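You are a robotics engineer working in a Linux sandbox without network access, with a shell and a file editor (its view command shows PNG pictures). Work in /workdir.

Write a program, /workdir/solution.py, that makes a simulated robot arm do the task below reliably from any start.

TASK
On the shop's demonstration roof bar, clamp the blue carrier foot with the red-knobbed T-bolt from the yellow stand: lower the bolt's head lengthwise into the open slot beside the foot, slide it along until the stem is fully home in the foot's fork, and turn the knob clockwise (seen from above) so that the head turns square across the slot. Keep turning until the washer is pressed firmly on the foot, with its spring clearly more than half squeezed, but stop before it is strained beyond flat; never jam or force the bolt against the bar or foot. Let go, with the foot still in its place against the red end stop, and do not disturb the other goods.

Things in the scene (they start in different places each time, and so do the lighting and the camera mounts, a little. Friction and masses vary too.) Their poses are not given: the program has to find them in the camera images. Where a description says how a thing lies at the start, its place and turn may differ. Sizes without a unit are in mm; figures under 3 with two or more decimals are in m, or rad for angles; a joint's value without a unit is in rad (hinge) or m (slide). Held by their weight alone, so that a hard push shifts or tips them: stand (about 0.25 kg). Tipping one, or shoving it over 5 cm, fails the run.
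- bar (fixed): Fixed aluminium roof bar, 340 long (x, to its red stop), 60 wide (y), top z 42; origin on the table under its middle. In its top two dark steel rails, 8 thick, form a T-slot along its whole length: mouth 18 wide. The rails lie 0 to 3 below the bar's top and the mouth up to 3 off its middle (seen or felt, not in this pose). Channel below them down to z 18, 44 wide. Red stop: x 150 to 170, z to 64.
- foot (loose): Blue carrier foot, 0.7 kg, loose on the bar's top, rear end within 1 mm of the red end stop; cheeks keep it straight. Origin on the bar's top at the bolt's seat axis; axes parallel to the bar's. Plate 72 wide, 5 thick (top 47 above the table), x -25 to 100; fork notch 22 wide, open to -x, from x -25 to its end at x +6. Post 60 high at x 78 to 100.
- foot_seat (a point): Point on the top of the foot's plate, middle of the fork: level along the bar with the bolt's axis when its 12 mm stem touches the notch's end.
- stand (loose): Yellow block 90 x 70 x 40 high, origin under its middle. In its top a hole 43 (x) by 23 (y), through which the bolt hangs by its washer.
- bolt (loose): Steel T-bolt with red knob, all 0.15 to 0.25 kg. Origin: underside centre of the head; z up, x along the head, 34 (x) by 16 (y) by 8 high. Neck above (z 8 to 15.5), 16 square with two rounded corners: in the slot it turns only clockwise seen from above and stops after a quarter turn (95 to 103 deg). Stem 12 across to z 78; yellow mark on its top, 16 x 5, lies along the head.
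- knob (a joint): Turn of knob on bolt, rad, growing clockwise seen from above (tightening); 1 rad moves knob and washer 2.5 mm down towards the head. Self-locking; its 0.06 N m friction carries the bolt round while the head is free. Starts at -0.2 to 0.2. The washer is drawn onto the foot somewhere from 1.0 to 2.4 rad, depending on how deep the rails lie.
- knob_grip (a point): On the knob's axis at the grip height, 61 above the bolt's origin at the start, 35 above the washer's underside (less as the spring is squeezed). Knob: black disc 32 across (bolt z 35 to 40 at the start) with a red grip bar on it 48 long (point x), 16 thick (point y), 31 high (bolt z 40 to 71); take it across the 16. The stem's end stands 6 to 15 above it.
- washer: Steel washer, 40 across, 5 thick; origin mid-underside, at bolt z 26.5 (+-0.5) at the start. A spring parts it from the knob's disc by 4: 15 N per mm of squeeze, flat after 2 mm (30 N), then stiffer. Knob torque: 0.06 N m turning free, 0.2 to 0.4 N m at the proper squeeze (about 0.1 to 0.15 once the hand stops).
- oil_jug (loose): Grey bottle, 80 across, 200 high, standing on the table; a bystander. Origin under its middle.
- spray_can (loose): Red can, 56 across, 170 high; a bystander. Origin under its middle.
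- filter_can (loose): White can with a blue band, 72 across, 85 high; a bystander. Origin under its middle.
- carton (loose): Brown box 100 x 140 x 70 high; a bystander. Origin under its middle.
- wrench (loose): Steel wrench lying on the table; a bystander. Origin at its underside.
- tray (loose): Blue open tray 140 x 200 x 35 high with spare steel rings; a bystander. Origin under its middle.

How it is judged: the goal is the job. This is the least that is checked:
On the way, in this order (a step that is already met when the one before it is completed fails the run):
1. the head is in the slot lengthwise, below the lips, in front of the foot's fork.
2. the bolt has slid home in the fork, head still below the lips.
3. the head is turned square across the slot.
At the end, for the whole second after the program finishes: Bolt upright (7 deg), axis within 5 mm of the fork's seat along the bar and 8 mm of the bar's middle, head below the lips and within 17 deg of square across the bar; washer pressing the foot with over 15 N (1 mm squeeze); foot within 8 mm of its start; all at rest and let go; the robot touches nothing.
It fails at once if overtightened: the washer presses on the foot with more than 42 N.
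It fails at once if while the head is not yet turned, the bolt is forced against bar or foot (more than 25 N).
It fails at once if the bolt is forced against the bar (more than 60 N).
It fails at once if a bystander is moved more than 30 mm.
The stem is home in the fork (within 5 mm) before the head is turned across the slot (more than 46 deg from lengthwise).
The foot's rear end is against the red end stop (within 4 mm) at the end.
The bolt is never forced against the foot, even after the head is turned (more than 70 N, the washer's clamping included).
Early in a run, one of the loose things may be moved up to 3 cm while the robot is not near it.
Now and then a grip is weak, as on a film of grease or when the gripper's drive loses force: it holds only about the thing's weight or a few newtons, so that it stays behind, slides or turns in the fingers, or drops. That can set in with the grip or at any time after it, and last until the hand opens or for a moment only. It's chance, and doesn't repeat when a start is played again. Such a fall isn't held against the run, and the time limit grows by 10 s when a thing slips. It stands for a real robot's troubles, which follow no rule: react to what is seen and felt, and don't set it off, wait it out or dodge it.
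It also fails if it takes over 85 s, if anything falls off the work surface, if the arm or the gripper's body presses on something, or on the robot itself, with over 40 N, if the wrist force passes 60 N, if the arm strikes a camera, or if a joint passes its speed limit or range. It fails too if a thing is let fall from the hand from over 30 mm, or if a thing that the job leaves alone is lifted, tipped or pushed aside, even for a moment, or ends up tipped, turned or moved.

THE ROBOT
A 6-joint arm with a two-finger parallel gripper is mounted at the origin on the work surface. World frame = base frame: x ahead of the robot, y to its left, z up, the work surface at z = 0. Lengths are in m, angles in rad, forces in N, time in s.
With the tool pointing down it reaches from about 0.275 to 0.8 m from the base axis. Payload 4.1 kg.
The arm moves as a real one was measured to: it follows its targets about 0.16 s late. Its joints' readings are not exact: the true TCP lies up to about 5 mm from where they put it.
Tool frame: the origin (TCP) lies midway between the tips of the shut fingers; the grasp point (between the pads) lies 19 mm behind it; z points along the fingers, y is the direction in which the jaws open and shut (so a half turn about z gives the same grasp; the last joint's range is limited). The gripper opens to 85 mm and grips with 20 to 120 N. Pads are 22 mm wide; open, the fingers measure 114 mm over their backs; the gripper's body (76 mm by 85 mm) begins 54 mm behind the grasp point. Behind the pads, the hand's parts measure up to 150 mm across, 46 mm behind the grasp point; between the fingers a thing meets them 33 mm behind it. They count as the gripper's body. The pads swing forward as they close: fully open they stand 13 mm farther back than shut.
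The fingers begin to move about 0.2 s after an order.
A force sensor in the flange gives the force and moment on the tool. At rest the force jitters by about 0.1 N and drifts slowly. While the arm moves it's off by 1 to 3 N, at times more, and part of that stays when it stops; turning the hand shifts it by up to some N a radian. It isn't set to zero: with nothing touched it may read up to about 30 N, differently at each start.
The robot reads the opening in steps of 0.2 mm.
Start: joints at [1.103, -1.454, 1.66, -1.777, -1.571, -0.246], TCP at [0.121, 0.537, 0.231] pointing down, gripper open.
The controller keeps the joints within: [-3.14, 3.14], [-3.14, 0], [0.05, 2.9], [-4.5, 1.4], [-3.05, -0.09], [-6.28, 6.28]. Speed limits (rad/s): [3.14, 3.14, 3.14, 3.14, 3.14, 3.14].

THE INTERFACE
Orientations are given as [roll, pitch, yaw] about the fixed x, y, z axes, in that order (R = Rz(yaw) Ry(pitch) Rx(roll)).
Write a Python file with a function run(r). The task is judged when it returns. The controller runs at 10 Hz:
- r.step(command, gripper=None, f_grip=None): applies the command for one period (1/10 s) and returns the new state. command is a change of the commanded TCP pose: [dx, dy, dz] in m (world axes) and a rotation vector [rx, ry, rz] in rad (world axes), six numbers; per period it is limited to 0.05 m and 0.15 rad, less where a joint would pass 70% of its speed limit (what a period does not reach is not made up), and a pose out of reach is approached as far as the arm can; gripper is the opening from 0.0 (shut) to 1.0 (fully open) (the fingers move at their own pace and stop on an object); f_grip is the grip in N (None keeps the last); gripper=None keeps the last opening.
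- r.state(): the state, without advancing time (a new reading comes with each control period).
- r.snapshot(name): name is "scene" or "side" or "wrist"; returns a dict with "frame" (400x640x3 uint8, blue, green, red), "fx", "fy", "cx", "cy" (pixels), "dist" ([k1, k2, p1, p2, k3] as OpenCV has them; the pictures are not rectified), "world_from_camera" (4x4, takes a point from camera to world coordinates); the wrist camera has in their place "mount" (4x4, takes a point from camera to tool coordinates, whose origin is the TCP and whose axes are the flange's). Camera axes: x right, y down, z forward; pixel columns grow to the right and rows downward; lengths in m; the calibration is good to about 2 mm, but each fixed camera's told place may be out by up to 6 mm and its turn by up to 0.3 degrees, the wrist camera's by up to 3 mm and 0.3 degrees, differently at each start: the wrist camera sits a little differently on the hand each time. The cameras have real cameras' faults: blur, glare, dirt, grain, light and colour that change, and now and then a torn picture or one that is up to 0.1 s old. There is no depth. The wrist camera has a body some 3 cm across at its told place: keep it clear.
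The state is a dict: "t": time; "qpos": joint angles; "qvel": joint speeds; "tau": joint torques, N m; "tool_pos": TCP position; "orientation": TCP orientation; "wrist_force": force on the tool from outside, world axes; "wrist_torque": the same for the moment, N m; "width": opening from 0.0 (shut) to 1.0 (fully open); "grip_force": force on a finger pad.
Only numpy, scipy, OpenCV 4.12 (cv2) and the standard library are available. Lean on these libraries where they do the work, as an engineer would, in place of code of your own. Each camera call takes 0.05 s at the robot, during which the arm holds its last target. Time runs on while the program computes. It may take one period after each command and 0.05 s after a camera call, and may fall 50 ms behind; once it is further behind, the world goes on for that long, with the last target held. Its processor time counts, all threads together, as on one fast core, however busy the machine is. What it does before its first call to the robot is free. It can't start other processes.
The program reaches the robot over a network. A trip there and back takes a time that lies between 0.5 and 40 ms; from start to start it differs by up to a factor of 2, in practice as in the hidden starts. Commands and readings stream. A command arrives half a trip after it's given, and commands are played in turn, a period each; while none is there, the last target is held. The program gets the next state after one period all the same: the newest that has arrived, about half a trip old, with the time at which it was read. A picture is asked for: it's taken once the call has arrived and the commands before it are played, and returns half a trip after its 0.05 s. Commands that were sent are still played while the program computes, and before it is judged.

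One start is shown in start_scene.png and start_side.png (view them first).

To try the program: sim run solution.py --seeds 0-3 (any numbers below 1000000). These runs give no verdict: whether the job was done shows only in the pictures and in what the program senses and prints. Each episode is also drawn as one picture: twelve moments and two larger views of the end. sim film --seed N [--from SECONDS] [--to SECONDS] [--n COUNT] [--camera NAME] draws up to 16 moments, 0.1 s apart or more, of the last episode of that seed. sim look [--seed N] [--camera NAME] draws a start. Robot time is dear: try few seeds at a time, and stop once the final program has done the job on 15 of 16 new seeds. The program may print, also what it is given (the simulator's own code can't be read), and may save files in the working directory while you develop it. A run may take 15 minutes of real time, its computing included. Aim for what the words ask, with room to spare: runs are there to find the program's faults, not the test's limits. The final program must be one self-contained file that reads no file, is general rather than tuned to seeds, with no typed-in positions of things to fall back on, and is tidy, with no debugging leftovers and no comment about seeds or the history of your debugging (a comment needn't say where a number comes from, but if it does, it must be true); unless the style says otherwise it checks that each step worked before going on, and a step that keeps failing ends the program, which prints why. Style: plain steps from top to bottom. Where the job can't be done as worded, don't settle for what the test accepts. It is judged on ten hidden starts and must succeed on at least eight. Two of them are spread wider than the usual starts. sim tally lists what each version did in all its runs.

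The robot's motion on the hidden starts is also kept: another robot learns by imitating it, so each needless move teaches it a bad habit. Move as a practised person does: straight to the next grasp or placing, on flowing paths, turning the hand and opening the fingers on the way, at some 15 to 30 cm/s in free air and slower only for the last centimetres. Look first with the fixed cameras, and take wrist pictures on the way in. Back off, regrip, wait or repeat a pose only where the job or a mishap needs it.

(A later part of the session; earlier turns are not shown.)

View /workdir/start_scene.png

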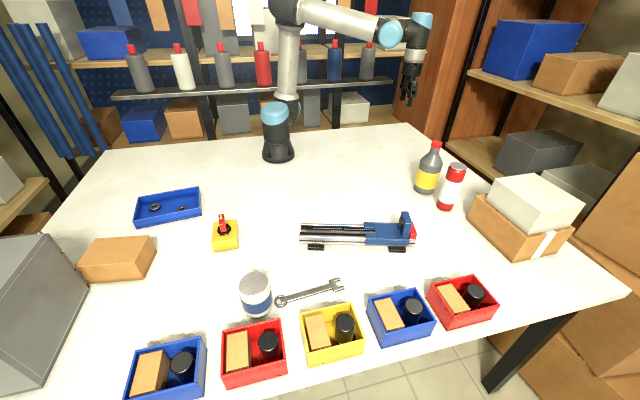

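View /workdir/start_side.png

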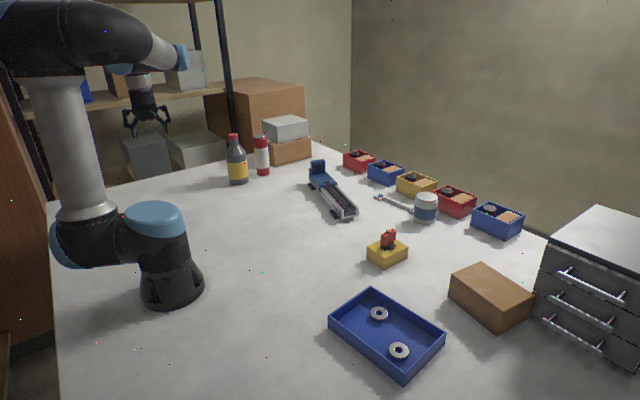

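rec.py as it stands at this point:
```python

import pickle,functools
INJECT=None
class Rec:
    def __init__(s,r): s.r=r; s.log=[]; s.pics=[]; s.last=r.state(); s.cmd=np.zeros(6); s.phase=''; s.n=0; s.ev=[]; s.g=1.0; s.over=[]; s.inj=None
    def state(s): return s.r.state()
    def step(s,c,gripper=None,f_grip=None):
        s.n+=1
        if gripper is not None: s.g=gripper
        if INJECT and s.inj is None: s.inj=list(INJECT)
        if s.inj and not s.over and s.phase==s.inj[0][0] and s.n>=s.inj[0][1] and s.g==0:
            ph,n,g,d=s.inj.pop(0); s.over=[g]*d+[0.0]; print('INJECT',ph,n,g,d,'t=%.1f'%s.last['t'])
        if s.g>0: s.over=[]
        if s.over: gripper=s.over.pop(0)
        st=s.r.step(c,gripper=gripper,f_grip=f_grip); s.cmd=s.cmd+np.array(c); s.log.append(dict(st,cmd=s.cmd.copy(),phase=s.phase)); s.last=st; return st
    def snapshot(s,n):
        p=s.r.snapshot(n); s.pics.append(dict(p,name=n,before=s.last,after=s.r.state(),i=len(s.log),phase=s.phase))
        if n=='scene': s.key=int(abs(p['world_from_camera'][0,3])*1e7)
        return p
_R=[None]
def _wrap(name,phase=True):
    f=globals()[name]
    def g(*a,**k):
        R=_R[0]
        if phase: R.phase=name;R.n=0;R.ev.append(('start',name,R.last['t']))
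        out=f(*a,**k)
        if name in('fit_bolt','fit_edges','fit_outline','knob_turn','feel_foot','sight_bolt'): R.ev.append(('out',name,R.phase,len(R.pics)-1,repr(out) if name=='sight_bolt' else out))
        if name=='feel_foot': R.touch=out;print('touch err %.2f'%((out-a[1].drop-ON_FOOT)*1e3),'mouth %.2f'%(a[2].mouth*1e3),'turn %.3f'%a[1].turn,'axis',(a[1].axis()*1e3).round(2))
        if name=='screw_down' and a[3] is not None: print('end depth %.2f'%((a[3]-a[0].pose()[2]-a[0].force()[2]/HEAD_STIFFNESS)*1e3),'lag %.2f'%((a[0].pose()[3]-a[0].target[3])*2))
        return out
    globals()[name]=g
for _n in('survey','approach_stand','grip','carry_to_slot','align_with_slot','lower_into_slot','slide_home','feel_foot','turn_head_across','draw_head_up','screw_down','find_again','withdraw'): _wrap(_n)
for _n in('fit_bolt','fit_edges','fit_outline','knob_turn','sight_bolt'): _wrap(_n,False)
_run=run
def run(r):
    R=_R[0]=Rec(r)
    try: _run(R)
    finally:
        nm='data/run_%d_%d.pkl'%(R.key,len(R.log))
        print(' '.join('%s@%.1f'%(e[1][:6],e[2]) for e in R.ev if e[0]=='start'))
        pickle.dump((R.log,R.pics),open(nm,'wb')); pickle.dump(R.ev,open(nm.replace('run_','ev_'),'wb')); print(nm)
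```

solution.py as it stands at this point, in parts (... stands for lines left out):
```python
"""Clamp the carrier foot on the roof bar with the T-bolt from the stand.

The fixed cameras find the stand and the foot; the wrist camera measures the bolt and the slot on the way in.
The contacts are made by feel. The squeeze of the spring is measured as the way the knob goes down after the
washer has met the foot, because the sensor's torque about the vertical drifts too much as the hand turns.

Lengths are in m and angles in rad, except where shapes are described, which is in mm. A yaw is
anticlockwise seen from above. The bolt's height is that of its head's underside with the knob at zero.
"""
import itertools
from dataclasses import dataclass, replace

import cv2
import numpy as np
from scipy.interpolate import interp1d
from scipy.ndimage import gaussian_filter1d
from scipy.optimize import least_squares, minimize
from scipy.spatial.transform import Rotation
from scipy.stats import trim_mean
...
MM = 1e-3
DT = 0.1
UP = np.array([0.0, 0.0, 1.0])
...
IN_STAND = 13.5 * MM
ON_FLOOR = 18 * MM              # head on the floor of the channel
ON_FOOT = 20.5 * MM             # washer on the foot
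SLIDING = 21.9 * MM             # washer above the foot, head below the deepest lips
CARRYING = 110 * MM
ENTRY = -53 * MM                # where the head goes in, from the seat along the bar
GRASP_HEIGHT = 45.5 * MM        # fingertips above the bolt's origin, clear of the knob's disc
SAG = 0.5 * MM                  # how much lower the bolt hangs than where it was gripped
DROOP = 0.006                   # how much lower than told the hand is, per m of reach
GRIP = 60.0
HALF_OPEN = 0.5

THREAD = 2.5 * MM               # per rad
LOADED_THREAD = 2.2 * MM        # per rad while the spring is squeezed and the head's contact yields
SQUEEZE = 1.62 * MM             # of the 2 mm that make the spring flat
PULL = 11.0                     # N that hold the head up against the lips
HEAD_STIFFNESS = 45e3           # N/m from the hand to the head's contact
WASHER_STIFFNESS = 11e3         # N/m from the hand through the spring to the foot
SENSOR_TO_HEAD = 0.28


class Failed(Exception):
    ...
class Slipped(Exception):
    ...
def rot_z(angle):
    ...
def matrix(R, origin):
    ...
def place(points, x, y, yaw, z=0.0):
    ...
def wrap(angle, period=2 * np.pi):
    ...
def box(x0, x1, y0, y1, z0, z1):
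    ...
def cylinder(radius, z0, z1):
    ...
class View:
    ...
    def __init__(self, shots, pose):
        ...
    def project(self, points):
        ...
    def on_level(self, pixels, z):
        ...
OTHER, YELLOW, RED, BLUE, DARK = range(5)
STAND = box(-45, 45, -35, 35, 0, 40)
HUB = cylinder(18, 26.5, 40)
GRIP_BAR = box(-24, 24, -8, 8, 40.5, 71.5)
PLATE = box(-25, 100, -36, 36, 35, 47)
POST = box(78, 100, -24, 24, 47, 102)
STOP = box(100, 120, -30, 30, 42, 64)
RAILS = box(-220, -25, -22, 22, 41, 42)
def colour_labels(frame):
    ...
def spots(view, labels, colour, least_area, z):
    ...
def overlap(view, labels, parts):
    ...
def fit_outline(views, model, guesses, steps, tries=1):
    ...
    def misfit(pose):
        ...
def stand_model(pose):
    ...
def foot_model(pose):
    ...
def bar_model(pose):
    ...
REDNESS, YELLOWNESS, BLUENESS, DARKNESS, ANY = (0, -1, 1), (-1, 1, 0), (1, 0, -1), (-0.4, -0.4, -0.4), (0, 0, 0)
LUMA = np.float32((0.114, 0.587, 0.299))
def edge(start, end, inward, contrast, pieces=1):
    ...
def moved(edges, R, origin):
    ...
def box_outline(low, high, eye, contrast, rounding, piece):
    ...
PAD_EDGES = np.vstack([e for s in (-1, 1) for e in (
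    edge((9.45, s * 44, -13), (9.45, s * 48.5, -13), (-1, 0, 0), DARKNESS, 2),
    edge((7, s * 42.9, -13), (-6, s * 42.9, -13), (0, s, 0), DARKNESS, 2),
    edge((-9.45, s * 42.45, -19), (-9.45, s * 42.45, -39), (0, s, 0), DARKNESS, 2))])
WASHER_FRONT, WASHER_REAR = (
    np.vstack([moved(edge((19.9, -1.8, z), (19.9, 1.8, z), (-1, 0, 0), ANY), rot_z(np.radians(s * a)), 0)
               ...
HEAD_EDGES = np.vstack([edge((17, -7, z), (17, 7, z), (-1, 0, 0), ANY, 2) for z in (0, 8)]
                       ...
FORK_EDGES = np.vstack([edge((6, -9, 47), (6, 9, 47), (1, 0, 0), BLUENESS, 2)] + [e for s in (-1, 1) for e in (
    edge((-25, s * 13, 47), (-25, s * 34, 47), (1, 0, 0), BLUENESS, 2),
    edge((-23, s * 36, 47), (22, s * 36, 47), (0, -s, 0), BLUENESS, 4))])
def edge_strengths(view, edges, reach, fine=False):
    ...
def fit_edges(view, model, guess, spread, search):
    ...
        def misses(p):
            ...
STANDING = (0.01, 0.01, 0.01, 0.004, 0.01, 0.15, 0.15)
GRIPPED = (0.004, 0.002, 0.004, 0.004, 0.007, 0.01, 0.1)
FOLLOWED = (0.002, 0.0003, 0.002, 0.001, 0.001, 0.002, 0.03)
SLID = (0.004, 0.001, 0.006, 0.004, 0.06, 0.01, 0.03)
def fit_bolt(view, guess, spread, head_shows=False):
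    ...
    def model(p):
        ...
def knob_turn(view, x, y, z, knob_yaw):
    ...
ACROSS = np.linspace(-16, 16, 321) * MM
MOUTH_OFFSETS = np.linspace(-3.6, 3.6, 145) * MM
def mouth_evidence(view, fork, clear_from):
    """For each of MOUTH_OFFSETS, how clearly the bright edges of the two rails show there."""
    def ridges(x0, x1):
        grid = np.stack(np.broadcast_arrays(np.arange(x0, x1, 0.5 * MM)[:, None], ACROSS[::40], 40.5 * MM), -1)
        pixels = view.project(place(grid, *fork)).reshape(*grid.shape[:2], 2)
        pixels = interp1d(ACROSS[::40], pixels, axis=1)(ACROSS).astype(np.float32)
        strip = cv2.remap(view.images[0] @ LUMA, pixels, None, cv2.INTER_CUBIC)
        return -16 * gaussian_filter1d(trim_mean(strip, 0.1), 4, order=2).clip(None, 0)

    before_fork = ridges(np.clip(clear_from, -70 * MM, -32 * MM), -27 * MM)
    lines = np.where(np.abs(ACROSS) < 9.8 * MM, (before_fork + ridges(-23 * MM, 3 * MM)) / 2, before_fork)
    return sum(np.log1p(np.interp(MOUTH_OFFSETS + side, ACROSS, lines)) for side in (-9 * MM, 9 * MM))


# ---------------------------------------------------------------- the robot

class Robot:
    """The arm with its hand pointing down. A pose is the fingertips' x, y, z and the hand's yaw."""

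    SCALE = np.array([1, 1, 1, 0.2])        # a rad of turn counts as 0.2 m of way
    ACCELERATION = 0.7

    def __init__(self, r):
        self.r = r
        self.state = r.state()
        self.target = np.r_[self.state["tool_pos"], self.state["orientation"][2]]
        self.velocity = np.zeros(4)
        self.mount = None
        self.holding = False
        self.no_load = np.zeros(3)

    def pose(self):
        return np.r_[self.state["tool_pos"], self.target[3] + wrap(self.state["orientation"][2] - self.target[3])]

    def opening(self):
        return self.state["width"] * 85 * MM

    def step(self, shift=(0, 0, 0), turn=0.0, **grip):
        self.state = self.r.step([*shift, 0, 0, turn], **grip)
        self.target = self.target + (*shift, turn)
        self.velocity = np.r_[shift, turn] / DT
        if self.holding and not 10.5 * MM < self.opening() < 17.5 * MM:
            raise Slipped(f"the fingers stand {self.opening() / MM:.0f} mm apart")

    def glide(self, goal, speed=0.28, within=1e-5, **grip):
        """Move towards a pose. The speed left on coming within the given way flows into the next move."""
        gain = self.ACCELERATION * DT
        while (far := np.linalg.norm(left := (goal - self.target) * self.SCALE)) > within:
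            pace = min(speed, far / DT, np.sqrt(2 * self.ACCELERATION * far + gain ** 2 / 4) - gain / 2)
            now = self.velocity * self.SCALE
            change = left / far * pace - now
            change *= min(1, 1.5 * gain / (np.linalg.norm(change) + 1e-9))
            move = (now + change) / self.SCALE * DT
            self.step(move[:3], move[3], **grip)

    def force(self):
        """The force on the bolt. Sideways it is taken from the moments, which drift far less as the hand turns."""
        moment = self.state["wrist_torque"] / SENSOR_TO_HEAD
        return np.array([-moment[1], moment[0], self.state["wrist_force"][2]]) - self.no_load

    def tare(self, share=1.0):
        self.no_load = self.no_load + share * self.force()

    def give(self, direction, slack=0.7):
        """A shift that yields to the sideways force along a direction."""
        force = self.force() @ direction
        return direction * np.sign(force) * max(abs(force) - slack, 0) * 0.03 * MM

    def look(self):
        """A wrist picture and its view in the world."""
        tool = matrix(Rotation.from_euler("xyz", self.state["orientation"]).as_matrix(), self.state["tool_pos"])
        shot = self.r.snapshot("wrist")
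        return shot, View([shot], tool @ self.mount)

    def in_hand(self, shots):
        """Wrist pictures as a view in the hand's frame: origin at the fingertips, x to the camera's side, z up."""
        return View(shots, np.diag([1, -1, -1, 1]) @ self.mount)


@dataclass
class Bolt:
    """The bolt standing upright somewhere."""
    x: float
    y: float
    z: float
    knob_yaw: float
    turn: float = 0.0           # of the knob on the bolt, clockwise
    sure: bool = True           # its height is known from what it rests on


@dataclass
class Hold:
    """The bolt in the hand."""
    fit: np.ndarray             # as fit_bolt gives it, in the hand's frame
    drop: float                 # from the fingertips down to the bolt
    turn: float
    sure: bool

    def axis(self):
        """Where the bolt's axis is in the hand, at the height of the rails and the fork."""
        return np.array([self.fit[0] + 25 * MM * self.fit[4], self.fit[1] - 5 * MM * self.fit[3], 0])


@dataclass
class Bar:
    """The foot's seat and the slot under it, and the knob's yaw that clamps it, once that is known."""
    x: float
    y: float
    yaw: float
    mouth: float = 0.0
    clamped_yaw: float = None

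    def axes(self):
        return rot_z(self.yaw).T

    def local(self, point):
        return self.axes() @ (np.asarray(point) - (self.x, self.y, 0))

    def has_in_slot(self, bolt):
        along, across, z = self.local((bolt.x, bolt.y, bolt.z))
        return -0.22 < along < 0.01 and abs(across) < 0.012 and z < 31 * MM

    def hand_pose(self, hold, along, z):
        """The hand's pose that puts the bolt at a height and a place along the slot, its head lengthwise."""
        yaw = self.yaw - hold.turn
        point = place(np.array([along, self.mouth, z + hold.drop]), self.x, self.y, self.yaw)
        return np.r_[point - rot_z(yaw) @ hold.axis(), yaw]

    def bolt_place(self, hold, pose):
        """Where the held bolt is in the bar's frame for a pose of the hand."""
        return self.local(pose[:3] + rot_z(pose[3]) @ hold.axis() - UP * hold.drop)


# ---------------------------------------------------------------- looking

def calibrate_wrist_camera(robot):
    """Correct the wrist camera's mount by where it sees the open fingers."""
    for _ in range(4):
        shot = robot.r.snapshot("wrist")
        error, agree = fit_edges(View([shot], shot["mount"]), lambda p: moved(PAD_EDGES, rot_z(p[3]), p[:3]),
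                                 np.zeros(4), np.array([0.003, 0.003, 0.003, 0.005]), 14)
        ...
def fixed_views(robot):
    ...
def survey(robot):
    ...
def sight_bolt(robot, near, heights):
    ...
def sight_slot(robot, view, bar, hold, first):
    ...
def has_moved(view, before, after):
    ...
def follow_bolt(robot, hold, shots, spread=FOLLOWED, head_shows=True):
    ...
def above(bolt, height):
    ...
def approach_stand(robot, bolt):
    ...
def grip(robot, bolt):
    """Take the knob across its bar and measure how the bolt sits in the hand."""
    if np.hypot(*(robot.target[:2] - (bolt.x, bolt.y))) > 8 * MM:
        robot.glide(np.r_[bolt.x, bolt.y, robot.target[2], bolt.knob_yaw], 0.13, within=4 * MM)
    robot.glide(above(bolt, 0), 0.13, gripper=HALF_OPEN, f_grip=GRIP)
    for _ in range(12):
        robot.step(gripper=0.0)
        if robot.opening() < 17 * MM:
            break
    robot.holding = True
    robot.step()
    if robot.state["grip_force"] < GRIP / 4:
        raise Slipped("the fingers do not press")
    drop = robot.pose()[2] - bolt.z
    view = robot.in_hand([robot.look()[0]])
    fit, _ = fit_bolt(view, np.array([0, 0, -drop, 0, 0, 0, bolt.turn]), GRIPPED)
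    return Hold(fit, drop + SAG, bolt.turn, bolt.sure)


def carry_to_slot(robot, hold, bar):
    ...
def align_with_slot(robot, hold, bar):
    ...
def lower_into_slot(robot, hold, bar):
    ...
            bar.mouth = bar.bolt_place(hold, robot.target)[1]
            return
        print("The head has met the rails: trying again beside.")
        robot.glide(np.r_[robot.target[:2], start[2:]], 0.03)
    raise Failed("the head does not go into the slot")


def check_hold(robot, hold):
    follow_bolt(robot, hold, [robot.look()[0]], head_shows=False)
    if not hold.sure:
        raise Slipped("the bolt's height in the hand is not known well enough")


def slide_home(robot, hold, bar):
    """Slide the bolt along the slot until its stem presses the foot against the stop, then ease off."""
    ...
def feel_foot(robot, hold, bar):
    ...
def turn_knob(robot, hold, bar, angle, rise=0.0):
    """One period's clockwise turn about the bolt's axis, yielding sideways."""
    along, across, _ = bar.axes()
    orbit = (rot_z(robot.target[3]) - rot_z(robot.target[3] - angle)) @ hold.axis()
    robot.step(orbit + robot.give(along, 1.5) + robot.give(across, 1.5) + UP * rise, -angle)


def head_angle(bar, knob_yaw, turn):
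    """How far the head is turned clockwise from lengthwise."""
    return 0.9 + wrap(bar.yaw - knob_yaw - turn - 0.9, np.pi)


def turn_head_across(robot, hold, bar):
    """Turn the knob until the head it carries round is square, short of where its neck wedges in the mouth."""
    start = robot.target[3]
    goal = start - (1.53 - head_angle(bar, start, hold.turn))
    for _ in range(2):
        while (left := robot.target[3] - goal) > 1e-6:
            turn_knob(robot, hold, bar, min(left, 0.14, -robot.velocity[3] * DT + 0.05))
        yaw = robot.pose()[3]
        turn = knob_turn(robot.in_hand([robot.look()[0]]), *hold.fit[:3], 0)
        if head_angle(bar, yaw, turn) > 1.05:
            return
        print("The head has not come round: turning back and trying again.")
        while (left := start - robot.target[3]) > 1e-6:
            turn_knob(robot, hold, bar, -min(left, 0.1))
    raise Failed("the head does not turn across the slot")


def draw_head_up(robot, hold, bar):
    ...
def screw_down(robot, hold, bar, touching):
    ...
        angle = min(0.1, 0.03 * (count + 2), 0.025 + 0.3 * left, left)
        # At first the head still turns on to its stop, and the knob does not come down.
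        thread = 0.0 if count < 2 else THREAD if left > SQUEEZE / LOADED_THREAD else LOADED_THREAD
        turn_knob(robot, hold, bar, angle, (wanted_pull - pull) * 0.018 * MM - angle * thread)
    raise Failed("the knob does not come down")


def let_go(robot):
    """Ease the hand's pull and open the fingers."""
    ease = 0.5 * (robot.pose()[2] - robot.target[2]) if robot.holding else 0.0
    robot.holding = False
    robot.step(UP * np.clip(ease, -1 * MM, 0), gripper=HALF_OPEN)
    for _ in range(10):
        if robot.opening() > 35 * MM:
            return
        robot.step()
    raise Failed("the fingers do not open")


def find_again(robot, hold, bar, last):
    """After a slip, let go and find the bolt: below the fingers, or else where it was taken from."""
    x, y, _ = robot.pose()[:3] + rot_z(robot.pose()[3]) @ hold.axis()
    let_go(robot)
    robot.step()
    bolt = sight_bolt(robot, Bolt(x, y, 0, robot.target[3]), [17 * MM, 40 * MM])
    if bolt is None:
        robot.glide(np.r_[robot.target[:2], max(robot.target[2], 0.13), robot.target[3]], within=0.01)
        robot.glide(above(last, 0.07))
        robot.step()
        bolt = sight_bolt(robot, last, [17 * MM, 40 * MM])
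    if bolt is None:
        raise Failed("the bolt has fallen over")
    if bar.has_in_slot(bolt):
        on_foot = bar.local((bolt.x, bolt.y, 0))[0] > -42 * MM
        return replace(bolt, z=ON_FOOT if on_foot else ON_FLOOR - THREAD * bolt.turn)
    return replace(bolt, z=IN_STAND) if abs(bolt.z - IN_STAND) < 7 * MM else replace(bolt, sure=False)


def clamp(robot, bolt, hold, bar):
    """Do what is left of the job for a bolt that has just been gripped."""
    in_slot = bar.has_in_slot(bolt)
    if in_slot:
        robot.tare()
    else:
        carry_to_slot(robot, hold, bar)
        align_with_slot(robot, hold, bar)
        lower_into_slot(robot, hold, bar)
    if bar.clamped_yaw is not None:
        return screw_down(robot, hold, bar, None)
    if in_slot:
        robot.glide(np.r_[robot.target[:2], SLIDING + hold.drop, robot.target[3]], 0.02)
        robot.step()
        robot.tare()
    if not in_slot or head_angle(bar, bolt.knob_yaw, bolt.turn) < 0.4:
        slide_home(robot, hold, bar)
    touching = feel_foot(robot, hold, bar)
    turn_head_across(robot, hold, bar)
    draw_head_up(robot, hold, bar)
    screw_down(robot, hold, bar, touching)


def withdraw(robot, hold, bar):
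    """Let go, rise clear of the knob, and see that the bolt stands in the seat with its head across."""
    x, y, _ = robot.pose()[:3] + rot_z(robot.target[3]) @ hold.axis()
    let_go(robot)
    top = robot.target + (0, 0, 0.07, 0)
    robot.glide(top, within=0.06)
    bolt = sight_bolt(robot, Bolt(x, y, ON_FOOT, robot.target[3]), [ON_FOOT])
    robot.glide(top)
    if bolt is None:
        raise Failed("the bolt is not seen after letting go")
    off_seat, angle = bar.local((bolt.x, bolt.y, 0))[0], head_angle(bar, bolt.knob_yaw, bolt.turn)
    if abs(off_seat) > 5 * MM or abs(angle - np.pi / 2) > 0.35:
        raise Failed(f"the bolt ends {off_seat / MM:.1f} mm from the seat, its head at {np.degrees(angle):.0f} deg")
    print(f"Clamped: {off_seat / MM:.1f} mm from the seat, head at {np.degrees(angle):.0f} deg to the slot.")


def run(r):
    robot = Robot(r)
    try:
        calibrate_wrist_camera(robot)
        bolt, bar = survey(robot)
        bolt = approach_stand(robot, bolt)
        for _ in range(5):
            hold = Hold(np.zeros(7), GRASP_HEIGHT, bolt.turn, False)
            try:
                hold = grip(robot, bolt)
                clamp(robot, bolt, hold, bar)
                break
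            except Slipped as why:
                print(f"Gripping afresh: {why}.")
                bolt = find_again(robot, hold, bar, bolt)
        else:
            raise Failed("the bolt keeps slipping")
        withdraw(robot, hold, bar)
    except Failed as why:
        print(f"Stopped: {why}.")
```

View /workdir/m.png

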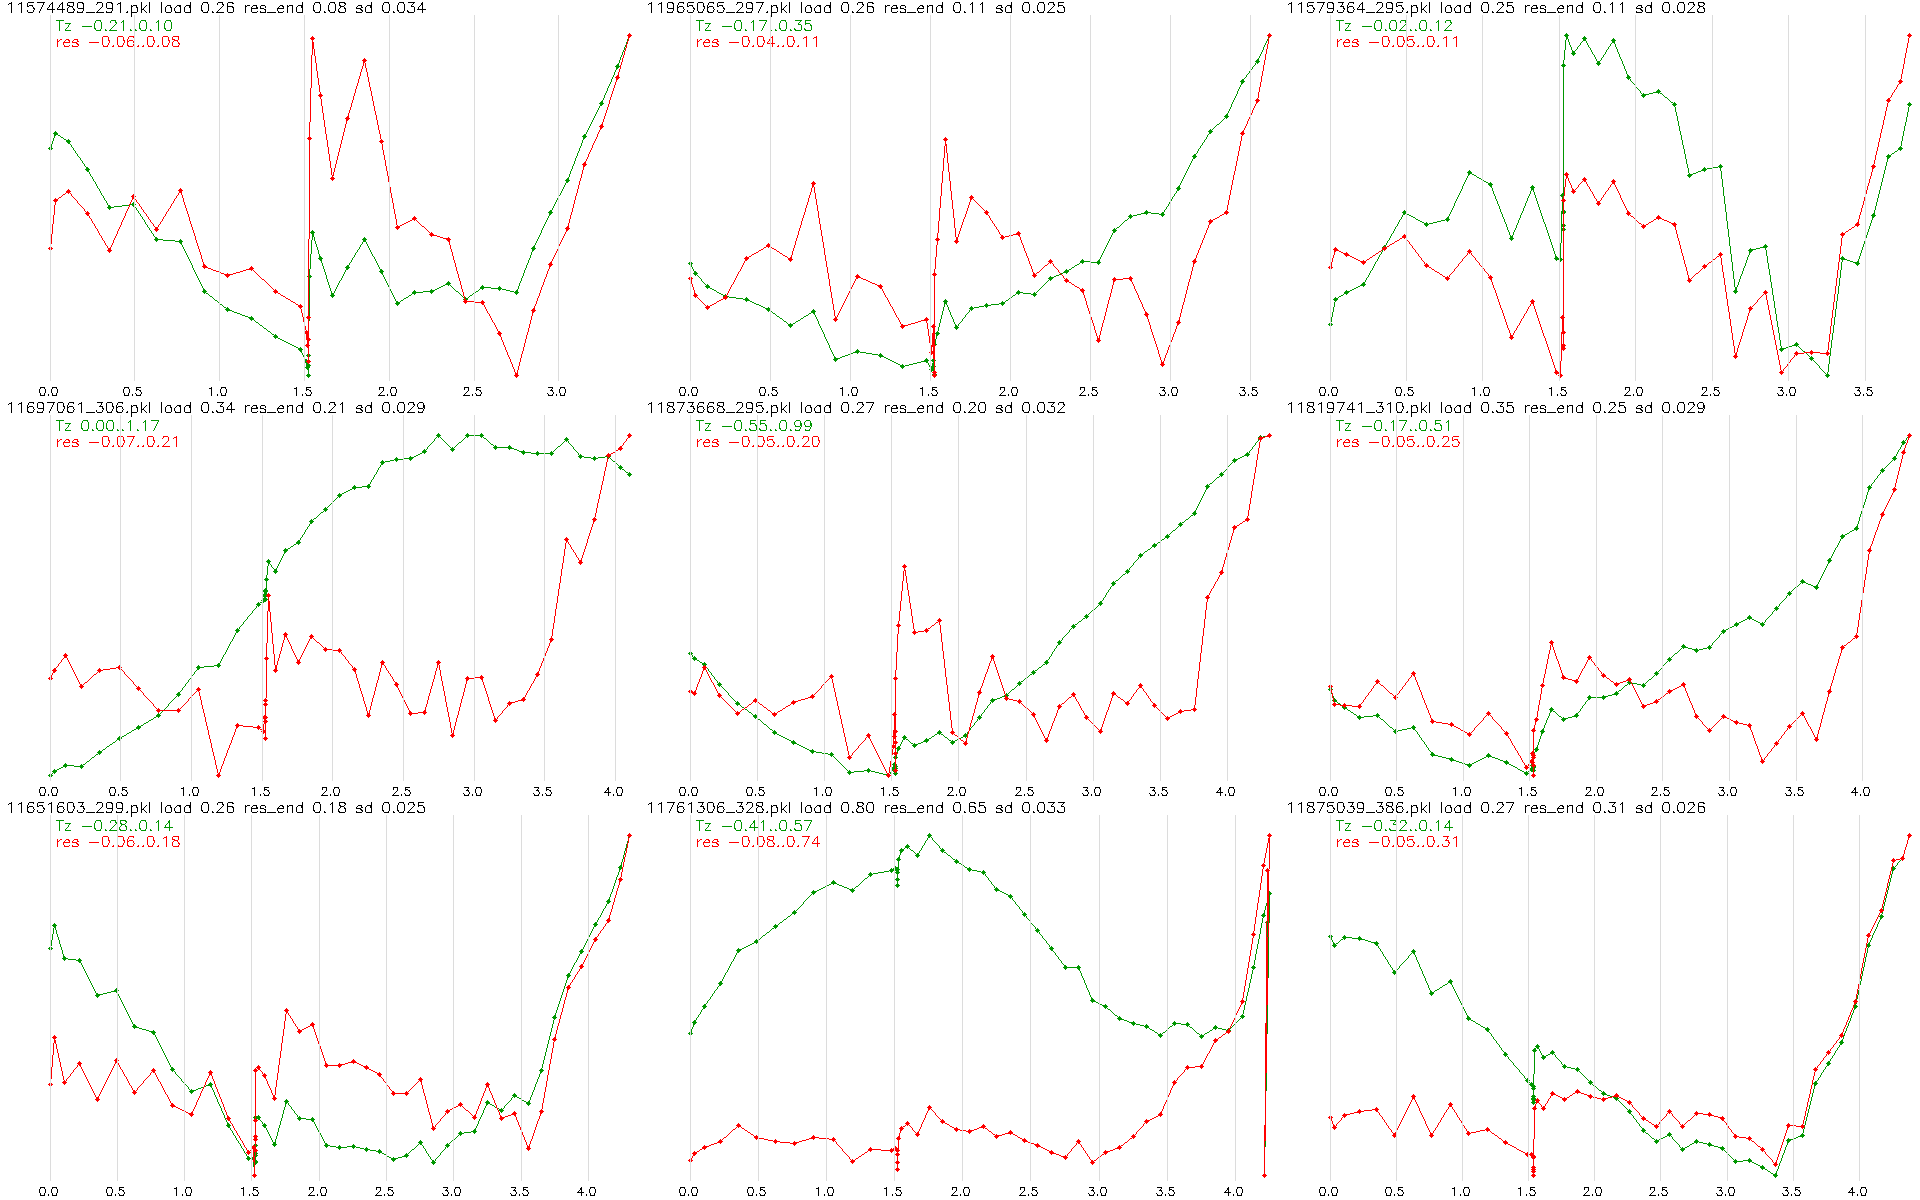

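```bash
cd /workdir && cat > tz2.py <<'E'
import sys,pickle,glob,numpy as np,cv2
np.set_printoptions(precision=2,suppress=True,linewidth=200)
def kink(a,T,scr,kprior=0.38,ksd=0.1):
    best=None
    for a0 in np.arange(a[scr][0]+0.2,a[-1]+0.01,0.02):
        A=np.c_[np.ones_like(a),np.sin(a),np.cos(a),scr,np.maximum(a-a0,0)]/0.015
        A=np.vstack([A,[0,0,0,0,1/ksd],[0,0,0,1/0.03,0]]);b=np.r_[T/0.015,kprior/ksd,0.07/0.03]
        c,r=np.linalg.lstsq(A,b,rcond=None)[:2]
        if best is None or r[0]<best[0]: best=(r[0],a0,c)
    return best
for f in sys.argv[1:]:
    log,pics=pickle.load(open(f,'rb'))
    L=[s for s in log if s.get('phase') in('turn_head_across','draw_head_up','screw_down')]
    t=np.array([s['t'] for s in L]); n=np.r_[np.where(np.diff(t)>0.8)[0]+1,len(L)][0]; L=L[:n]
    yaw=np.unwrap([s['orientation'][2] for s in L]);a=yaw[0]-yaw
    Tz=np.array([s['wrist_torque'][2] for s in L])
    ph=np.array([s['phase'] for s in L]); w=np.array([-s['qvel'][5] for s in L])
    use=(np.abs(w)>0.3)&((ph=='turn_head_across')|((ph=='screw_down')&(a>1.75)))
    a,Tz,scr=a[use],Tz[use],(ph=='screw_down')[use]; end=yaw[0]-yaw[-1]
    print(f,'end %.2f'%end)
    for m in range(len(a)-14,len(a)+1,1):
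        r,a0,c=kink(a[:m],Tz[:m],scr[:m]); print('   at %.2f: end-a0 %.2f since %.2f k %.2f step %.2f chi %.2f'%(a[m-1]-end,end-a0,a[m-1]-a0,c[4],c[3],r/m))
E
python3 tz2.py old/run_11574489_291.pkl old/run_11965065_297.pkl old/run_11579364_295.pkl old/run_11697061_306.pkl old/run_11873668_295.pkl old/run_11819741_310.pkl old/run_11651603_299.pkl data/run_*
```

```text
old/run_11574489_291.pkl end 3.42
   at -1.37: end-a0 1.36 since -0.00 k 0.38 step 0.10 chi 0.75
   at -1.27: end-a0 1.26 since -0.01 k 0.38 step 0.10 chi 0.75
   at -1.17: end-a0 1.16 since -0.01 k 0.38 step 0.10 chi 0.71
   at -1.07: end-a0 1.06 since -0.01 k 0.38 step 0.10 chi 0.67
   at -0.97: end-a0 0.96 since -0.01 k 0.38 step 0.11 chi 0.68
   at -0.87: end-a0 0.86 since -0.01 k 0.38 step 0.11 chi 0.65
   at -0.77: end-a0 0.76 since -0.01 k 0.38 step 0.11 chi 0.63
   at -0.67: end-a0 0.66 since -0.01 k 0.38 step 0.12 chi 0.63
   at -0.57: end-a0 0.62 since 0.05 k 0.38 step 0.11 chi 0.60
   at -0.47: end-a0 0.62 since 0.15 k 0.35 step 0.12 chi 0.59
   at -0.37: end-a0 0.62 since 0.25 k 0.31 step 0.12 chi 0.60
   at -0.27: end-a0 0.62 since 0.35 k 0.29 step 0.12 chi 0.58
   at -0.17: end-a0 0.64 since 0.47 k 0.27 step 0.12 chi 0.57
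   at -0.08: end-a0 0.64 since 0.57 k 0.26 step 0.12 chi 0.56
   at 0.00: end-a0 0.66 since 0.66 k 0.25 step 0.12 chi 0.54
old/run_11965065_297.pkl end 3.62
   at -1.37: end-a0 1.41 since 0.03 k 0.38 step 0.08 chi 0.60
   at -1.27: end-a0 1.31 since 0.03 k 0.38 step 0.08 chi 0.60
   at -1.17: end-a0 1.21 since 0.03 k 0.38 step 0.08 chi 0.59
   at -1.07: end-a0 1.07 since -0.01 k 0.38 step 0.08 chi 0.58
   at -0.97: end-a0 1.05 since 0.07 k 0.38 step 0.08 chi 0.55
   at -0.87: end-a0 1.03 since 0.15 k 0.32 step 0.08 chi 0.61
   at -0.77: end-a0 0.79 since 0.01 k 0.38 step 0.06 chi 0.70
   at -0.67: end-a0 0.67 since -0.01 k 0.38 step 0.06 chi 0.71
   at -0.57: end-a0 0.61 since 0.03 k 0.38 step 0.06 chi 0.68
   at -0.47: end-a0 0.61 since 0.13 k 0.36 step 0.07 chi 0.66
   at -0.37: end-a0 0.59 since 0.21 k 0.33 step 0.06 chi 0.66
   at -0.27: end-a0 0.61 since 0.33 k 0.26 step 0.06 chi 0.71
   at -0.17: end-a0 0.61 since 0.43 k 0.26 step 0.06 chi 0.69
   at -0.08: end-a0 0.63 since 0.55 k 0.24 step 0.06 chi 0.67
   at 0.00: end-a0 0.61 since 0.61 k 0.25 step 0.06 chi 0.66
old/run_11579364_295.pkl end 3.79
   at -1.34: end-a0 1.34 since -0.01 k 0.38 step 0.08 chi 0.26
   at -1.24: end-a0 1.26 since 0.01 k 0.38 step 0.08 chi 0.25
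   at -1.14: end-a0 1.14 since -0.01 k 0.38 step 0.09 chi 0.47
   at -1.04: end-a0 1.04 since -0.01 k 0.38 step 0.09 chi 0.44
   at -0.94: end-a0 0.98 since 0.03 k 0.38 step 0.09 chi 0.43
   at -0.84: end-a0 0.84 since -0.01 k 0.38 step 0.09 chi 0.52
   at -0.74: end-a0 0.74 since -0.01 k 0.38 step 0.09 chi 0.50
   at -0.64: end-a0 0.64 since -0.01 k 0.38 step 0.09 chi 0.48
   at -0.54: end-a0 0.54 since -0.01 k 0.38 step 0.09 chi 0.47
   at -0.44: end-a0 0.56 since 0.11 k 0.42 step 0.09 chi 0.48
   at -0.34: end-a0 0.56 since 0.21 k 0.35 step 0.09 chi 0.51
   at -0.24: end-a0 0.56 since 0.31 k 0.32 step 0.09 chi 0.52
   at -0.14: end-a0 0.58 since 0.43 k 0.30 step 0.09 chi 0.51
   at -0.06: end-a0 0.58 since 0.52 k 0.28 step 0.09 chi 0.52
   at 0.00: end-a0 0.60 since 0.60 k 0.26 step 0.09 chi 0.51
old/run_11697061_306.pkl end 4.10
   at -1.35: end-a0 1.45 since 0.10 k 0.38 step 0.11 chi 1.07
   at -1.25: end-a0 1.25 since -0.00 k 0.38 step 0.11 chi 1.36
   at -1.15: end-a0 1.21 since 0.06 k 0.38 step 0.11 chi 1.31
   at -1.05: end-a0 1.11 since 0.06 k 0.37 step 0.10 chi 1.32
   at -0.95: end-a0 0.95 since -0.00 k 0.38 step 0.10 chi 1.38
   at -0.85: end-a0 0.85 since -0.00 k 0.38 step 0.10 chi 1.34
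   at -0.75: end-a0 0.75 since -0.00 k 0.38 step 0.10 chi 1.29
   at -0.65: end-a0 0.69 since 0.04 k 0.38 step 0.10 chi 1.25
   at -0.55: end-a0 0.69 since 0.14 k 0.35 step 0.10 chi 1.21
   at -0.45: end-a0 0.69 since 0.24 k 0.44 step 0.10 chi 1.26
   at -0.35: end-a0 0.71 since 0.36 k 0.34 step 0.10 chi 1.38
   at -0.25: end-a0 0.73 since 0.47 k 0.30 step 0.10 chi 1.39
   at -0.15: end-a0 0.73 since 0.57 k 0.30 step 0.10 chi 1.35
   at -0.07: end-a0 0.73 since 0.66 k 0.29 step 0.10 chi 1.35
   at 0.00: end-a0 0.75 since 0.75 k 0.27 step 0.10 chi 1.36
old/run_11873668_295.pkl end 4.31
   at -1.36: end-a0 1.36 since -0.00 k 0.38 step 0.07 chi 1.80
   at -1.26: end-a0 1.26 since -0.00 k 0.38 step 0.07 chi 1.73
   at -1.16: end-a0 1.22 since 0.06 k 0.38 step 0.07 chi 1.67
   at -1.06: end-a0 1.10 since 0.04 k 0.38 step 0.07 chi 1.67
   at -0.96: end-a0 1.02 since 0.06 k 0.38 step 0.07 chi 1.62
   at -0.86: end-a0 0.86 since -0.01 k 0.38 step 0.07 chi 1.62
   at -0.76: end-a0 0.76 since -0.01 k 0.38 step 0.07 chi 1.58
   at -0.66: end-a0 0.66 since -0.01 k 0.38 step 0.07 chi 1.54
   at -0.56: end-a0 0.56 since -0.01 k 0.38 step 0.07 chi 1.49
   at -0.46: end-a0 0.58 since 0.11 k 0.47 step 0.07 chi 1.54
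   at -0.36: end-a0 0.58 since 0.21 k 0.43 step 0.07 chi 1.51
   at -0.26: end-a0 0.60 since 0.33 k 0.38 step 0.07 chi 1.49
   at -0.16: end-a0 0.62 since 0.45 k 0.31 step 0.07 chi 1.56
   at -0.07: end-a0 0.62 since 0.54 k 0.32 step 0.07 chi 1.52
   at 0.00: end-a0 0.62 since 0.62 k 0.31 step 0.07 chi 1.51
old/run_11819741_310.pkl end 4.35
   at -1.30: end-a0 1.30 since -0.01 k 0.38 step 0.08 chi 0.56
   at -1.20: end-a0 1.20 since -0.01 k 0.38 step 0.08 chi 0.54
   at -1.10: end-a0 1.10 since -0.01 k 0.38 step 0.08 chi 0.68
   at -1.00: end-a0 1.00 since -0.01 k 0.38 step 0.08 chi 0.67
   at -0.90: end-a0 0.92 since 0.01 k 0.38 step 0.08 chi 0.65
   at -0.80: end-a0 0.86 since 0.05 k 0.37 step 0.08 chi 0.63
   at -0.70: end-a0 0.70 since -0.01 k 0.38 step 0.08 chi 0.66
   at -0.60: end-a0 0.70 since 0.09 k 0.37 step 0.08 chi 0.64
   at -0.50: end-a0 0.70 since 0.19 k 0.37 step 0.08 chi 0.62
   at -0.40: end-a0 0.70 since 0.29 k 0.31 step 0.08 chi 0.65
   at -0.30: end-a0 0.68 since 0.37 k 0.37 step 0.08 chi 0.68
   at -0.21: end-a0 0.68 since 0.47 k 0.37 step 0.08 chi 0.67
   at -0.12: end-a0 0.68 since 0.56 k 0.37 step 0.08 chi 0.66
   at -0.05: end-a0 0.68 since 0.63 k 0.37 step 0.08 chi 0.64
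   at 0.00: end-a0 0.68 since 0.68 k 0.36 step 0.08 chi 0.63
old/run_11651603_299.pkl end 4.31
   at -1.36: end-a0 1.35 since -0.01 k 0.38 step 0.09 chi 0.58
   at -1.26: end-a0 1.27 since 0.01 k 0.38 step 0.09 chi 0.56
   at -1.16: end-a0 1.15 since -0.01 k 0.38 step 0.09 chi 0.55
   at -1.06: end-a0 1.11 since 0.05 k 0.38 step 0.09 chi 0.53
   at -0.96: end-a0 0.95 since -0.01 k 0.38 step 0.09 chi 0.57
   at -0.86: end-a0 0.85 since -0.01 k 0.38 step 0.09 chi 0.55
   at -0.76: end-a0 0.75 since -0.01 k 0.38 step 0.09 chi 0.62
   at -0.66: end-a0 0.67 since 0.01 k 0.38 step 0.09 chi 0.60
   at -0.56: end-a0 0.67 since 0.11 k 0.40 step 0.09 chi 0.58
   at -0.46: end-a0 0.67 since 0.21 k 0.40 step 0.09 chi 0.57
   at -0.36: end-a0 0.69 since 0.33 k 0.33 step 0.09 chi 0.60
   at -0.26: end-a0 0.71 since 0.45 k 0.28 step 0.08 chi 0.64
   at -0.16: end-a0 0.73 since 0.57 k 0.25 step 0.08 chi 0.69
   at -0.07: end-a0 0.75 since 0.68 k 0.23 step 0.08 chi 0.68
   at 0.00: end-a0 0.75 since 0.75 k 0.23 step 0.08 chi 0.67
data/run_11761306_328.pkl end 4.25
   at -1.30: end-a0 1.30 since -0.01 k 0.38 step 0.11 chi 1.22
   at -1.20: end-a0 1.26 since 0.05 k 0.38 step 0.11 chi 1.17
   at -1.10: end-a0 1.24 since 0.13 k 0.33 step 0.11 chi 1.16
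   at -1.00: end-a0 1.24 since 0.23 k 0.31 step 0.11 chi 1.13
   at -0.90: end-a0 1.24 since 0.33 k 0.32 step 0.11 chi 1.09
   at -0.80: end-a0 1.24 since 0.43 k 0.30 step 0.11 chi 1.06
   at -0.70: end-a0 1.16 since 0.45 k 0.39 step 0.11 chi 1.14
   at -0.60: end-a0 1.16 since 0.55 k 0.41 step 0.11 chi 1.12
   at -0.50: end-a0 1.18 since 0.67 k 0.38 step 0.11 chi 1.16
   at -0.40: end-a0 1.16 since 0.75 k 0.39 step 0.11 chi 1.12
   at -0.30: end-a0 1.18 since 0.87 k 0.38 step 0.11 chi 1.11
   at -0.21: end-a0 1.16 since 0.95 k 0.39 step 0.11 chi 1.12
   at -0.12: end-a0 1.08 since 0.96 k 0.46 step 0.11 chi 2.76
   at -0.05: end-a0 0.96 since 0.91 k 0.59 step 0.11 chi 6.91
   at 0.00: end-a0 0.84 since 0.84 k 0.71 step 0.11 chi 9.68
data/run_11875039_386.pkl end 4.38
   at -1.32: end-a0 1.31 since -0.00 k 0.38 step 0.06 chi 0.50
   at -1.22: end-a0 1.21 since -0.00 k 0.38 step 0.07 chi 0.50
   at -1.12: end-a0 1.11 since -0.00 k 0.38 step 0.07 chi 0.54
   at -1.02: end-a0 1.01 since -0.00 k 0.38 step 0.07 chi 0.63
   at -0.92: end-a0 0.97 since 0.06 k 0.37 step 0.07 chi 0.61
   at -0.82: end-a0 0.85 since 0.04 k 0.38 step 0.07 chi 0.63
   at -0.72: end-a0 0.87 since 0.16 k 0.42 step 0.07 chi 0.64
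   at -0.62: end-a0 0.87 since 0.26 k 0.38 step 0.07 chi 0.64
   at -0.52: end-a0 0.89 since 0.38 k 0.32 step 0.07 chi 0.66
   at -0.42: end-a0 0.93 since 0.52 k 0.29 step 0.07 chi 0.65
   at -0.32: end-a0 0.87 since 0.56 k 0.35 step 0.07 chi 0.70
   at -0.22: end-a0 0.87 since 0.65 k 0.36 step 0.07 chi 0.69
   at -0.13: end-a0 0.85 since 0.72 k 0.38 step 0.07 chi 0.71
   at -0.05: end-a0 0.87 since 0.82 k 0.36 step 0.07 chi 0.70
   at 0.00: end-a0 0.87 since 0.87 k 0.36 step 0.07 chi 0.69
```

```bash
cd /workdir && cp solution.py old/solution_v12.py && python3 - <<'E'
s=open('solution.py').read()
def rep(a,b):
    global s
    assert s.count(a)==1,(s.count(a),a); s=s.replace(a,b)
rep('''The contacts are made by feel. The squeeze of the spring is measured as the way the knob goes down after the
washer has met the foot, because the sensor's torque about the vertical drifts too much as the hand turns.
''','''The contacts are made by feel. The sensor's torque drifts by more than the clamping torque as the hand turns, so
the knob is not turned to a torque, but by a set angle past where the washer lands on the foot. That place is
measured twice: from the knob's height, and from the kink in the torque.
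''')
rep("from dataclasses import dataclass, replace","from dataclasses import dataclass, field, replace")
rep('''LOADED_THREAD = 2.2 * MM        # per rad while the spring is squeezed and the head's contact yields
SQUEEZE = 1.62 * MM             # of the 2 mm that make the spring flat
''','''LOADED_THREAD = 2.3 * MM        # per rad while the spring is squeezed and the head's contact yields
SQUEEZE = 1.6 * MM              # of the 2 mm that make the spring flat
''')
rep('''    def glide(self, goal''','''    def check_grip(self):
        if self.state["grip_force"] < GRIP / 4:
            raise Slipped("the fingers do not press")

    def glide(self, goal''')
rep('''    """The foot's seat and the slot under it, and the knob's yaw that clamps it, once that is known."""''','''    """The foot's seat and the offset of the slot's mouth under it."""''')
rep('''    clamped_yaw: float = None
''','')
rep('''# ---------------------------------------------------------------- looking
''','''@dataclass
class Turning:
    """What has been felt while turning the knob. It is kept when the knob is gripped afresh."""
    head_across: bool = False
    torques: list = field(default_factory=list)     # yaw, whether the knob turned on the bolt, torque
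    landings: list = field(default_factory=list)    # yaws at which the washer lands, judged by the knob's height

    def note_torque(self, robot):
        self.torques.append((robot.pose()[3], self.head_across, robot.state["wrist_torque"][2]))

    def kink(self):
        """The yaw from which the torque climbs above its drift, which is a sinusoid; the latest if there is none."""
        yaw, screwing, torque = np.array(self.torques).T
        # Expected sizes of the drift's terms, the thread's friction and the climb, and how firmly they are held.
        expected, firmness = np.array([0, 0, 0, 0.08, 0.34]), np.array([0, 0.01, 0.01, 0.5, 0.2])

        def misfit(kink):
            terms = np.c_[np.ones(len(yaw)), np.sin(yaw), np.cos(yaw), screwing, (kink - yaw).clip(0)]
            A, b = np.vstack([terms, np.diag(firmness)]), np.r_[torque, firmness * expected]
            return np.linalg.norm(A @ np.linalg.lstsq(A, b, rcond=None)[0] - b)

        return min(yaw[-1] + np.arange(0, 1.1, 0.02), key=misfit)

    def clamped_yaw(self):
        """The knob's yaw that gives the squeeze: the mean of the two measures, but never far past either."""
        landing = self.kink()
        if len(self.landings) >= 3:
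            by_height = np.median(self.landings[-3:])
            landing = max((landing + by_height) / 2, landing - 0.06, by_height - 0.15)
        return landing - SQUEEZE / LOADED_THREAD


# ---------------------------------------------------------------- looking
''')
rep('''    if robot.state["grip_force"] < GRIP / 4:
        raise Slipped("the fingers do not press")
    drop =''','''    robot.check_grip()
    drop =''')
rep('''def check_hold(robot, hold):
''','''def check_hold(robot, hold):
    robot.check_grip()
''')
rep('''UP * rise, -angle)
''','''UP * rise, -angle)
    robot.check_grip()
''')
a=s.index('def turn_head_across'); b=s.index('def let_go')
s=s[:a]+'''def turn_head_across(robot, hold, bar, turning):
    """Turn the knob until the head it carries round is square, short of where its neck wedges in the mouth."""
    start = robot.target[3]
    goal = start - (1.53 - head_angle(bar, start, hold.turn))
    for _ in range(2):
        while (left := robot.target[3] - goal) > 1e-6:
            turn_knob(robot, hold, bar, min(left, 0.14, -robot.velocity[3] * DT + 0.05))
            turning.note_torque(robot)
        yaw = robot.pose()[3]
        turn = knob_turn(robot.in_hand([robot.look()[0]]), *hold.fit[:3], 0)
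        if head_angle(bar, yaw, turn) > 1.05:
            turning.head_across = True
            return
        print("The head has not come round: turning back and trying again.")
        turning.torques.clear()
        while (left := start - robot.target[3]) > 1e-6:
            turn_knob(robot, hold, bar, -min(left, 0.1))
    raise Failed("the head does not turn across the slot")


def draw_head_up(robot, hold, bar):
    """Raise the bolt until its head lies against the lips."""
    for _ in range(12):
        if -robot.force()[2] > 4:
            return turn_knob(robot, hold, bar, 0.03, -0.4 * MM)
        turn_knob(robot, hold, bar, 0.0, 0.7 * MM)
    raise Slipped("the lips are not felt above the head")


def screw_down(robot, hold, bar, turning, touching):
    """Screw the knob down until the spring is squeezed, the hand following it and keeping the head drawn up.

    touching is the hand's height at which the washer meets the foot, or None if that was not felt with this grip.
    """
    slack = 0
    for count in range(45):
        pull = -robot.force()[2]
        slack += pull < 0.7 * PULL
        if slack > 6 or (pull < 0.4 * PULL and count > 1):
            raise Slipped("the pull on the knob is lost")
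        if count > 3:
            turning.note_torque(robot)
        if touching is not None and pull > 0.7 * PULL:
            gap = robot.pose()[2] - pull / HEAD_STIFFNESS - touching
            turning.landings.append(robot.pose()[3] - gap / (THREAD if gap > 0 else LOADED_THREAD))
        left = robot.target[3] - turning.clamped_yaw()
        if left < 0.01:
            return
        angle = min(0.1, 0.03 * (count + 2), 0.025 + 0.3 * left, left)
        # At first the head still turns on to its stop, and the knob does not come down.
        thread = THREAD * (count > 1)
        turn_knob(robot, hold, bar, angle, (PULL - pull) * 0.018 * MM - angle * thread)
    raise Failed("the knob does not come down")


'''+s[b:]
a=s.index('def find_again'); b=s.index('def withdraw')
s=s[:a]+'''def find_again(robot, hold, bar, last):
    """After a slip, let go and find the bolt: below the fingers, or where it was taken from."""
    x, y, z = robot.pose()[:3] + rot_z(robot.pose()[3]) @ hold.axis()
    below = Bolt(x, y, IN_STAND, robot.target[3])
    left_behind = z > 0.1 and np.hypot(x - last.x, y - last.y) < 0.15
    let_go(robot)
    for near in (last, below) if left_behind else (below, last):
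        if near is last or robot.target[2] > 0.1:
            robot.glide(np.r_[robot.target[:2], max(robot.target[2], 0.13), robot.target[3]], within=0.01)
            robot.glide(above(near, 0.07))
        robot.step()
        if bolt := sight_bolt(robot, near, [17 * MM, 40 * MM]):
            break
    else:
        raise Failed("the bolt has fallen over")
    if bar.has_in_slot(bolt):
        on_foot = bar.local((bolt.x, bolt.y, 0))[0] > -42 * MM
        return replace(bolt, z=ON_FOOT if on_foot else ON_FLOOR - THREAD * bolt.turn)
    return replace(bolt, z=IN_STAND) if abs(bolt.z - IN_STAND) < 7 * MM else replace(bolt, sure=False)


def clamp(robot, bolt, hold, bar, turning):
    """Do what is left of the job for a bolt that has just been gripped."""
    in_slot, touching = bar.has_in_slot(bolt), None
    if not in_slot:
        carry_to_slot(robot, hold, bar)
        align_with_slot(robot, hold, bar)
        lower_into_slot(robot, hold, bar)
    else:
        if not turning.head_across:
            robot.glide(np.r_[robot.target[:2], SLIDING + hold.drop, robot.target[3]], 0.02)
        robot.step()
        robot.tare()
    if not turning.head_across:
        if not in_slot or head_angle(bar, bolt.knob_yaw, bolt.turn) < 0.4:
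            slide_home(robot, hold, bar)
        touching = feel_foot(robot, hold, bar)
        turn_head_across(robot, hold, bar, turning)
    draw_head_up(robot, hold, bar)
    screw_down(robot, hold, bar, turning, touching)


'''+s[b:]
rep('''        for _ in range(5):
            hold = Hold''','''        turning = Turning()
        for _ in range(5):
            hold = Hold''')
rep("clamp(robot, bolt, hold, bar)\n                break","clamp(robot, bolt, hold, bar, turning)\n                break")
open('solution.py','w').write(s)
r=open('rec.py').read()
a=r.index("        if name=='screw_down'"); b=r.index("        return out")
r=r[:a]+'''        if name=='screw_down':
            T=a[3]; y=a[0].target[3]; print('past kink %.2f'%(T.kink()-y),'past height %.2f'%((np.median(T.landings[-3:]) if T.landings else np.nan)-y),'landings',np.round(np.array(T.landings[::3])-y,2))
'''+r[b:]
open('rec.py','w').write(r)
E
grep -n "SQUEEZE\|LOADED" solution.py
```

```text
43:LOADED_THREAD = 2.3 * MM        # per rad while the spring is squeezed and the head's contact yields
44:SQUEEZE = 1.6 * MM              # of the 2 mm that make the spring flat
504:        return landing - SQUEEZE / LOADED_THREAD
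802:            turning.landings.append(robot.pose()[3] - gap / (THREAD if gap > 0 else LOADED_THREAD))
```

```bash
cd /workdir && python3 - <<'E'
s=open('solution.py').read()
def rep(a,b):
    global s
    assert s.count(a)==1,(s.count(a),a); s=s.replace(a,b)
rep('''LOADED_THREAD = 2.3 * MM        # per rad while the spring is squeezed and the head's contact yields
SQUEEZE = 1.6 * MM              # of the 2 mm that make the spring flat
''','''LOADED_THREAD = 2.2 * MM        # per rad while the spring is squeezed and the head's contact yields
SQUEEZING_TURN = 0.7            # past the washer's landing: about 1.6 of the 2 mm that make the spring flat
''')
rep("return landing - SQUEEZE / LOADED_THREAD","return landing - SQUEEZING_TURN")
rep("thread = THREAD * (count > 1)","thread = 0.0 if count < 2 else THREAD if left > SQUEEZING_TURN else LOADED_THREAD")
rep('''    head_across: bool = False
''','''    head_across: bool = False
    earliest: float = np.inf                        # the washer cannot land before the knob is at this yaw
''')
rep("return min(yaw[-1] + np.arange(0, 1.1, 0.02), key=misfit)","return min(np.minimum(yaw[-1] + np.arange(0, 1.1, 0.02), self.earliest), key=misfit)")
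rep("            turning.head_across = True\n","            turning.head_across, turning.earliest = True, yaw - (0.9 - hold.turn)\n")
rep('''    for _ in range(2):
        while (left := robot.target[3] - goal) > 1e-6:''','''    for _ in range(2):
        turning.note_torque(robot)
        while (left := robot.target[3] - goal) > 1e-6:''')
open('solution.py','w').write(s)
E
cat > tz3.py <<'E'
import sys,pickle,time
exec(open('solution.py').read())
np.set_printoptions(precision=2,suppress=True,linewidth=250,floatmode='fixed')
for f in sys.argv[1:]:
    log,pics=pickle.load(open(f,'rb'))
    L=[s for s in log if s.get('phase') in('turn_head_across','draw_head_up','screw_down')]
    t=np.array([s['t'] for s in L]); n=np.r_[np.where(np.diff(t)>0.8)[0]+1,len(L)][0]; L=L[:n]
    yaw=np.unwrap([s['orientation'][2] for s in L]); T=Turning(); k=0; o=[]
    for s,y in zip(L,yaw):
        if s['phase']=='turn_head_across': T.torques.append((y,0,s['wrist_torque'][2])); T.earliest=y-0.9
        if s['phase']=='screw_down':
            k+=1
            if k>3: T.torques.append((y,1,s['wrist_torque'][2]))
            t0=time.time();o.append(T.kink()-y);dt=time.time()-t0
    print(f[-16:],np.array(o)[3:],'%.1fms'%(dt*1e3))
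E
python3 tz3.py old/run_11574489_291.pkl old/run_11965065_297.pkl old/run_11579364_295.pkl old/run_11697061_306.pkl old/run_11873668_295.pkl old/run_11819741_310.pkl old/run_11651603_299.pkl data/run_*
```

```text
11574489_291.pkl [-0.56 -0.47 -0.37 -0.28 -0.18 -0.08  0.00  0.00  0.00  0.00  0.00  0.00  0.06  0.16  0.24  0.34  0.46  0.56  0.64] 4.3ms
11965065_297.pkl [-0.56 -0.47 -0.37 -0.28 -0.18 -0.08  0.02  0.02  0.02  0.00  0.08  0.14  0.02  0.00  0.02  0.12  0.22  0.32  0.42  0.54  0.60] 4.8ms
11579364_295.pkl [-0.56 -0.47 -0.37 -0.28 -0.18 -0.08  0.02  0.00  0.00  0.02  0.00  0.00  0.04  0.00  0.00  0.00  0.00  0.12  0.22  0.32  0.42  0.52  0.58] 5.3ms
11697061_306.pkl [-0.47 -0.37 -0.28 -0.18 -0.08  0.00  0.06  0.00  0.00  0.00  0.10  0.00  0.08  0.06  0.00  0.00  0.00  0.04  0.14  0.24  0.36  0.48  0.56  0.68  0.76] 11.1ms
11873668_295.pkl [-0.47 -0.37 -0.28 -0.18 -0.08  0.02  0.02  0.02  0.00  0.00  0.06  0.12  0.00  0.00  0.06  0.02  0.06  0.00  0.00  0.00  0.00  0.14  0.24  0.34  0.46  0.54  0.62] 12.4ms
11819741_310.pkl [-0.47 -0.37 -0.28 -0.18 -0.08  0.02  0.00  0.00  0.02  0.04  0.00  0.00  0.00  0.00  0.00  0.00  0.00  0.02  0.04  0.00  0.10  0.20  0.30  0.38  0.48  0.56  0.64  0.68] 4.2ms
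11651603_299.pkl [-0.47 -0.37 -0.28 -0.18 -0.08  0.00  0.00  0.00  0.00  0.00  0.04  0.00  0.00  0.02  0.00  0.06  0.00  0.00  0.00  0.02  0.12  0.22  0.34  0.44  0.58  0.68  0.74] 5.2ms
11761306_328.pkl [-0.47 -0.37 -0.28 -0.18 -0.08  0.02  0.08  0.02  0.00  0.00  0.00  0.10  0.00  0.06  0.14  0.24  0.34  0.44  0.52  0.56  0.72  0.78  0.88  0.96  1.02  0.92  0.86] 6.3ms
11875039_386.pkl [-0.46 -0.36 -0.26 -0.16 -0.06  0.02  0.00  0.00  0.04  0.00  0.04  0.04  0.02  0.00  0.00  0.00  0.00  0.06  0.04  0.16  0.26  0.38  0.52  0.56  0.66  0.74  0.80  0.86] 4.7ms
```

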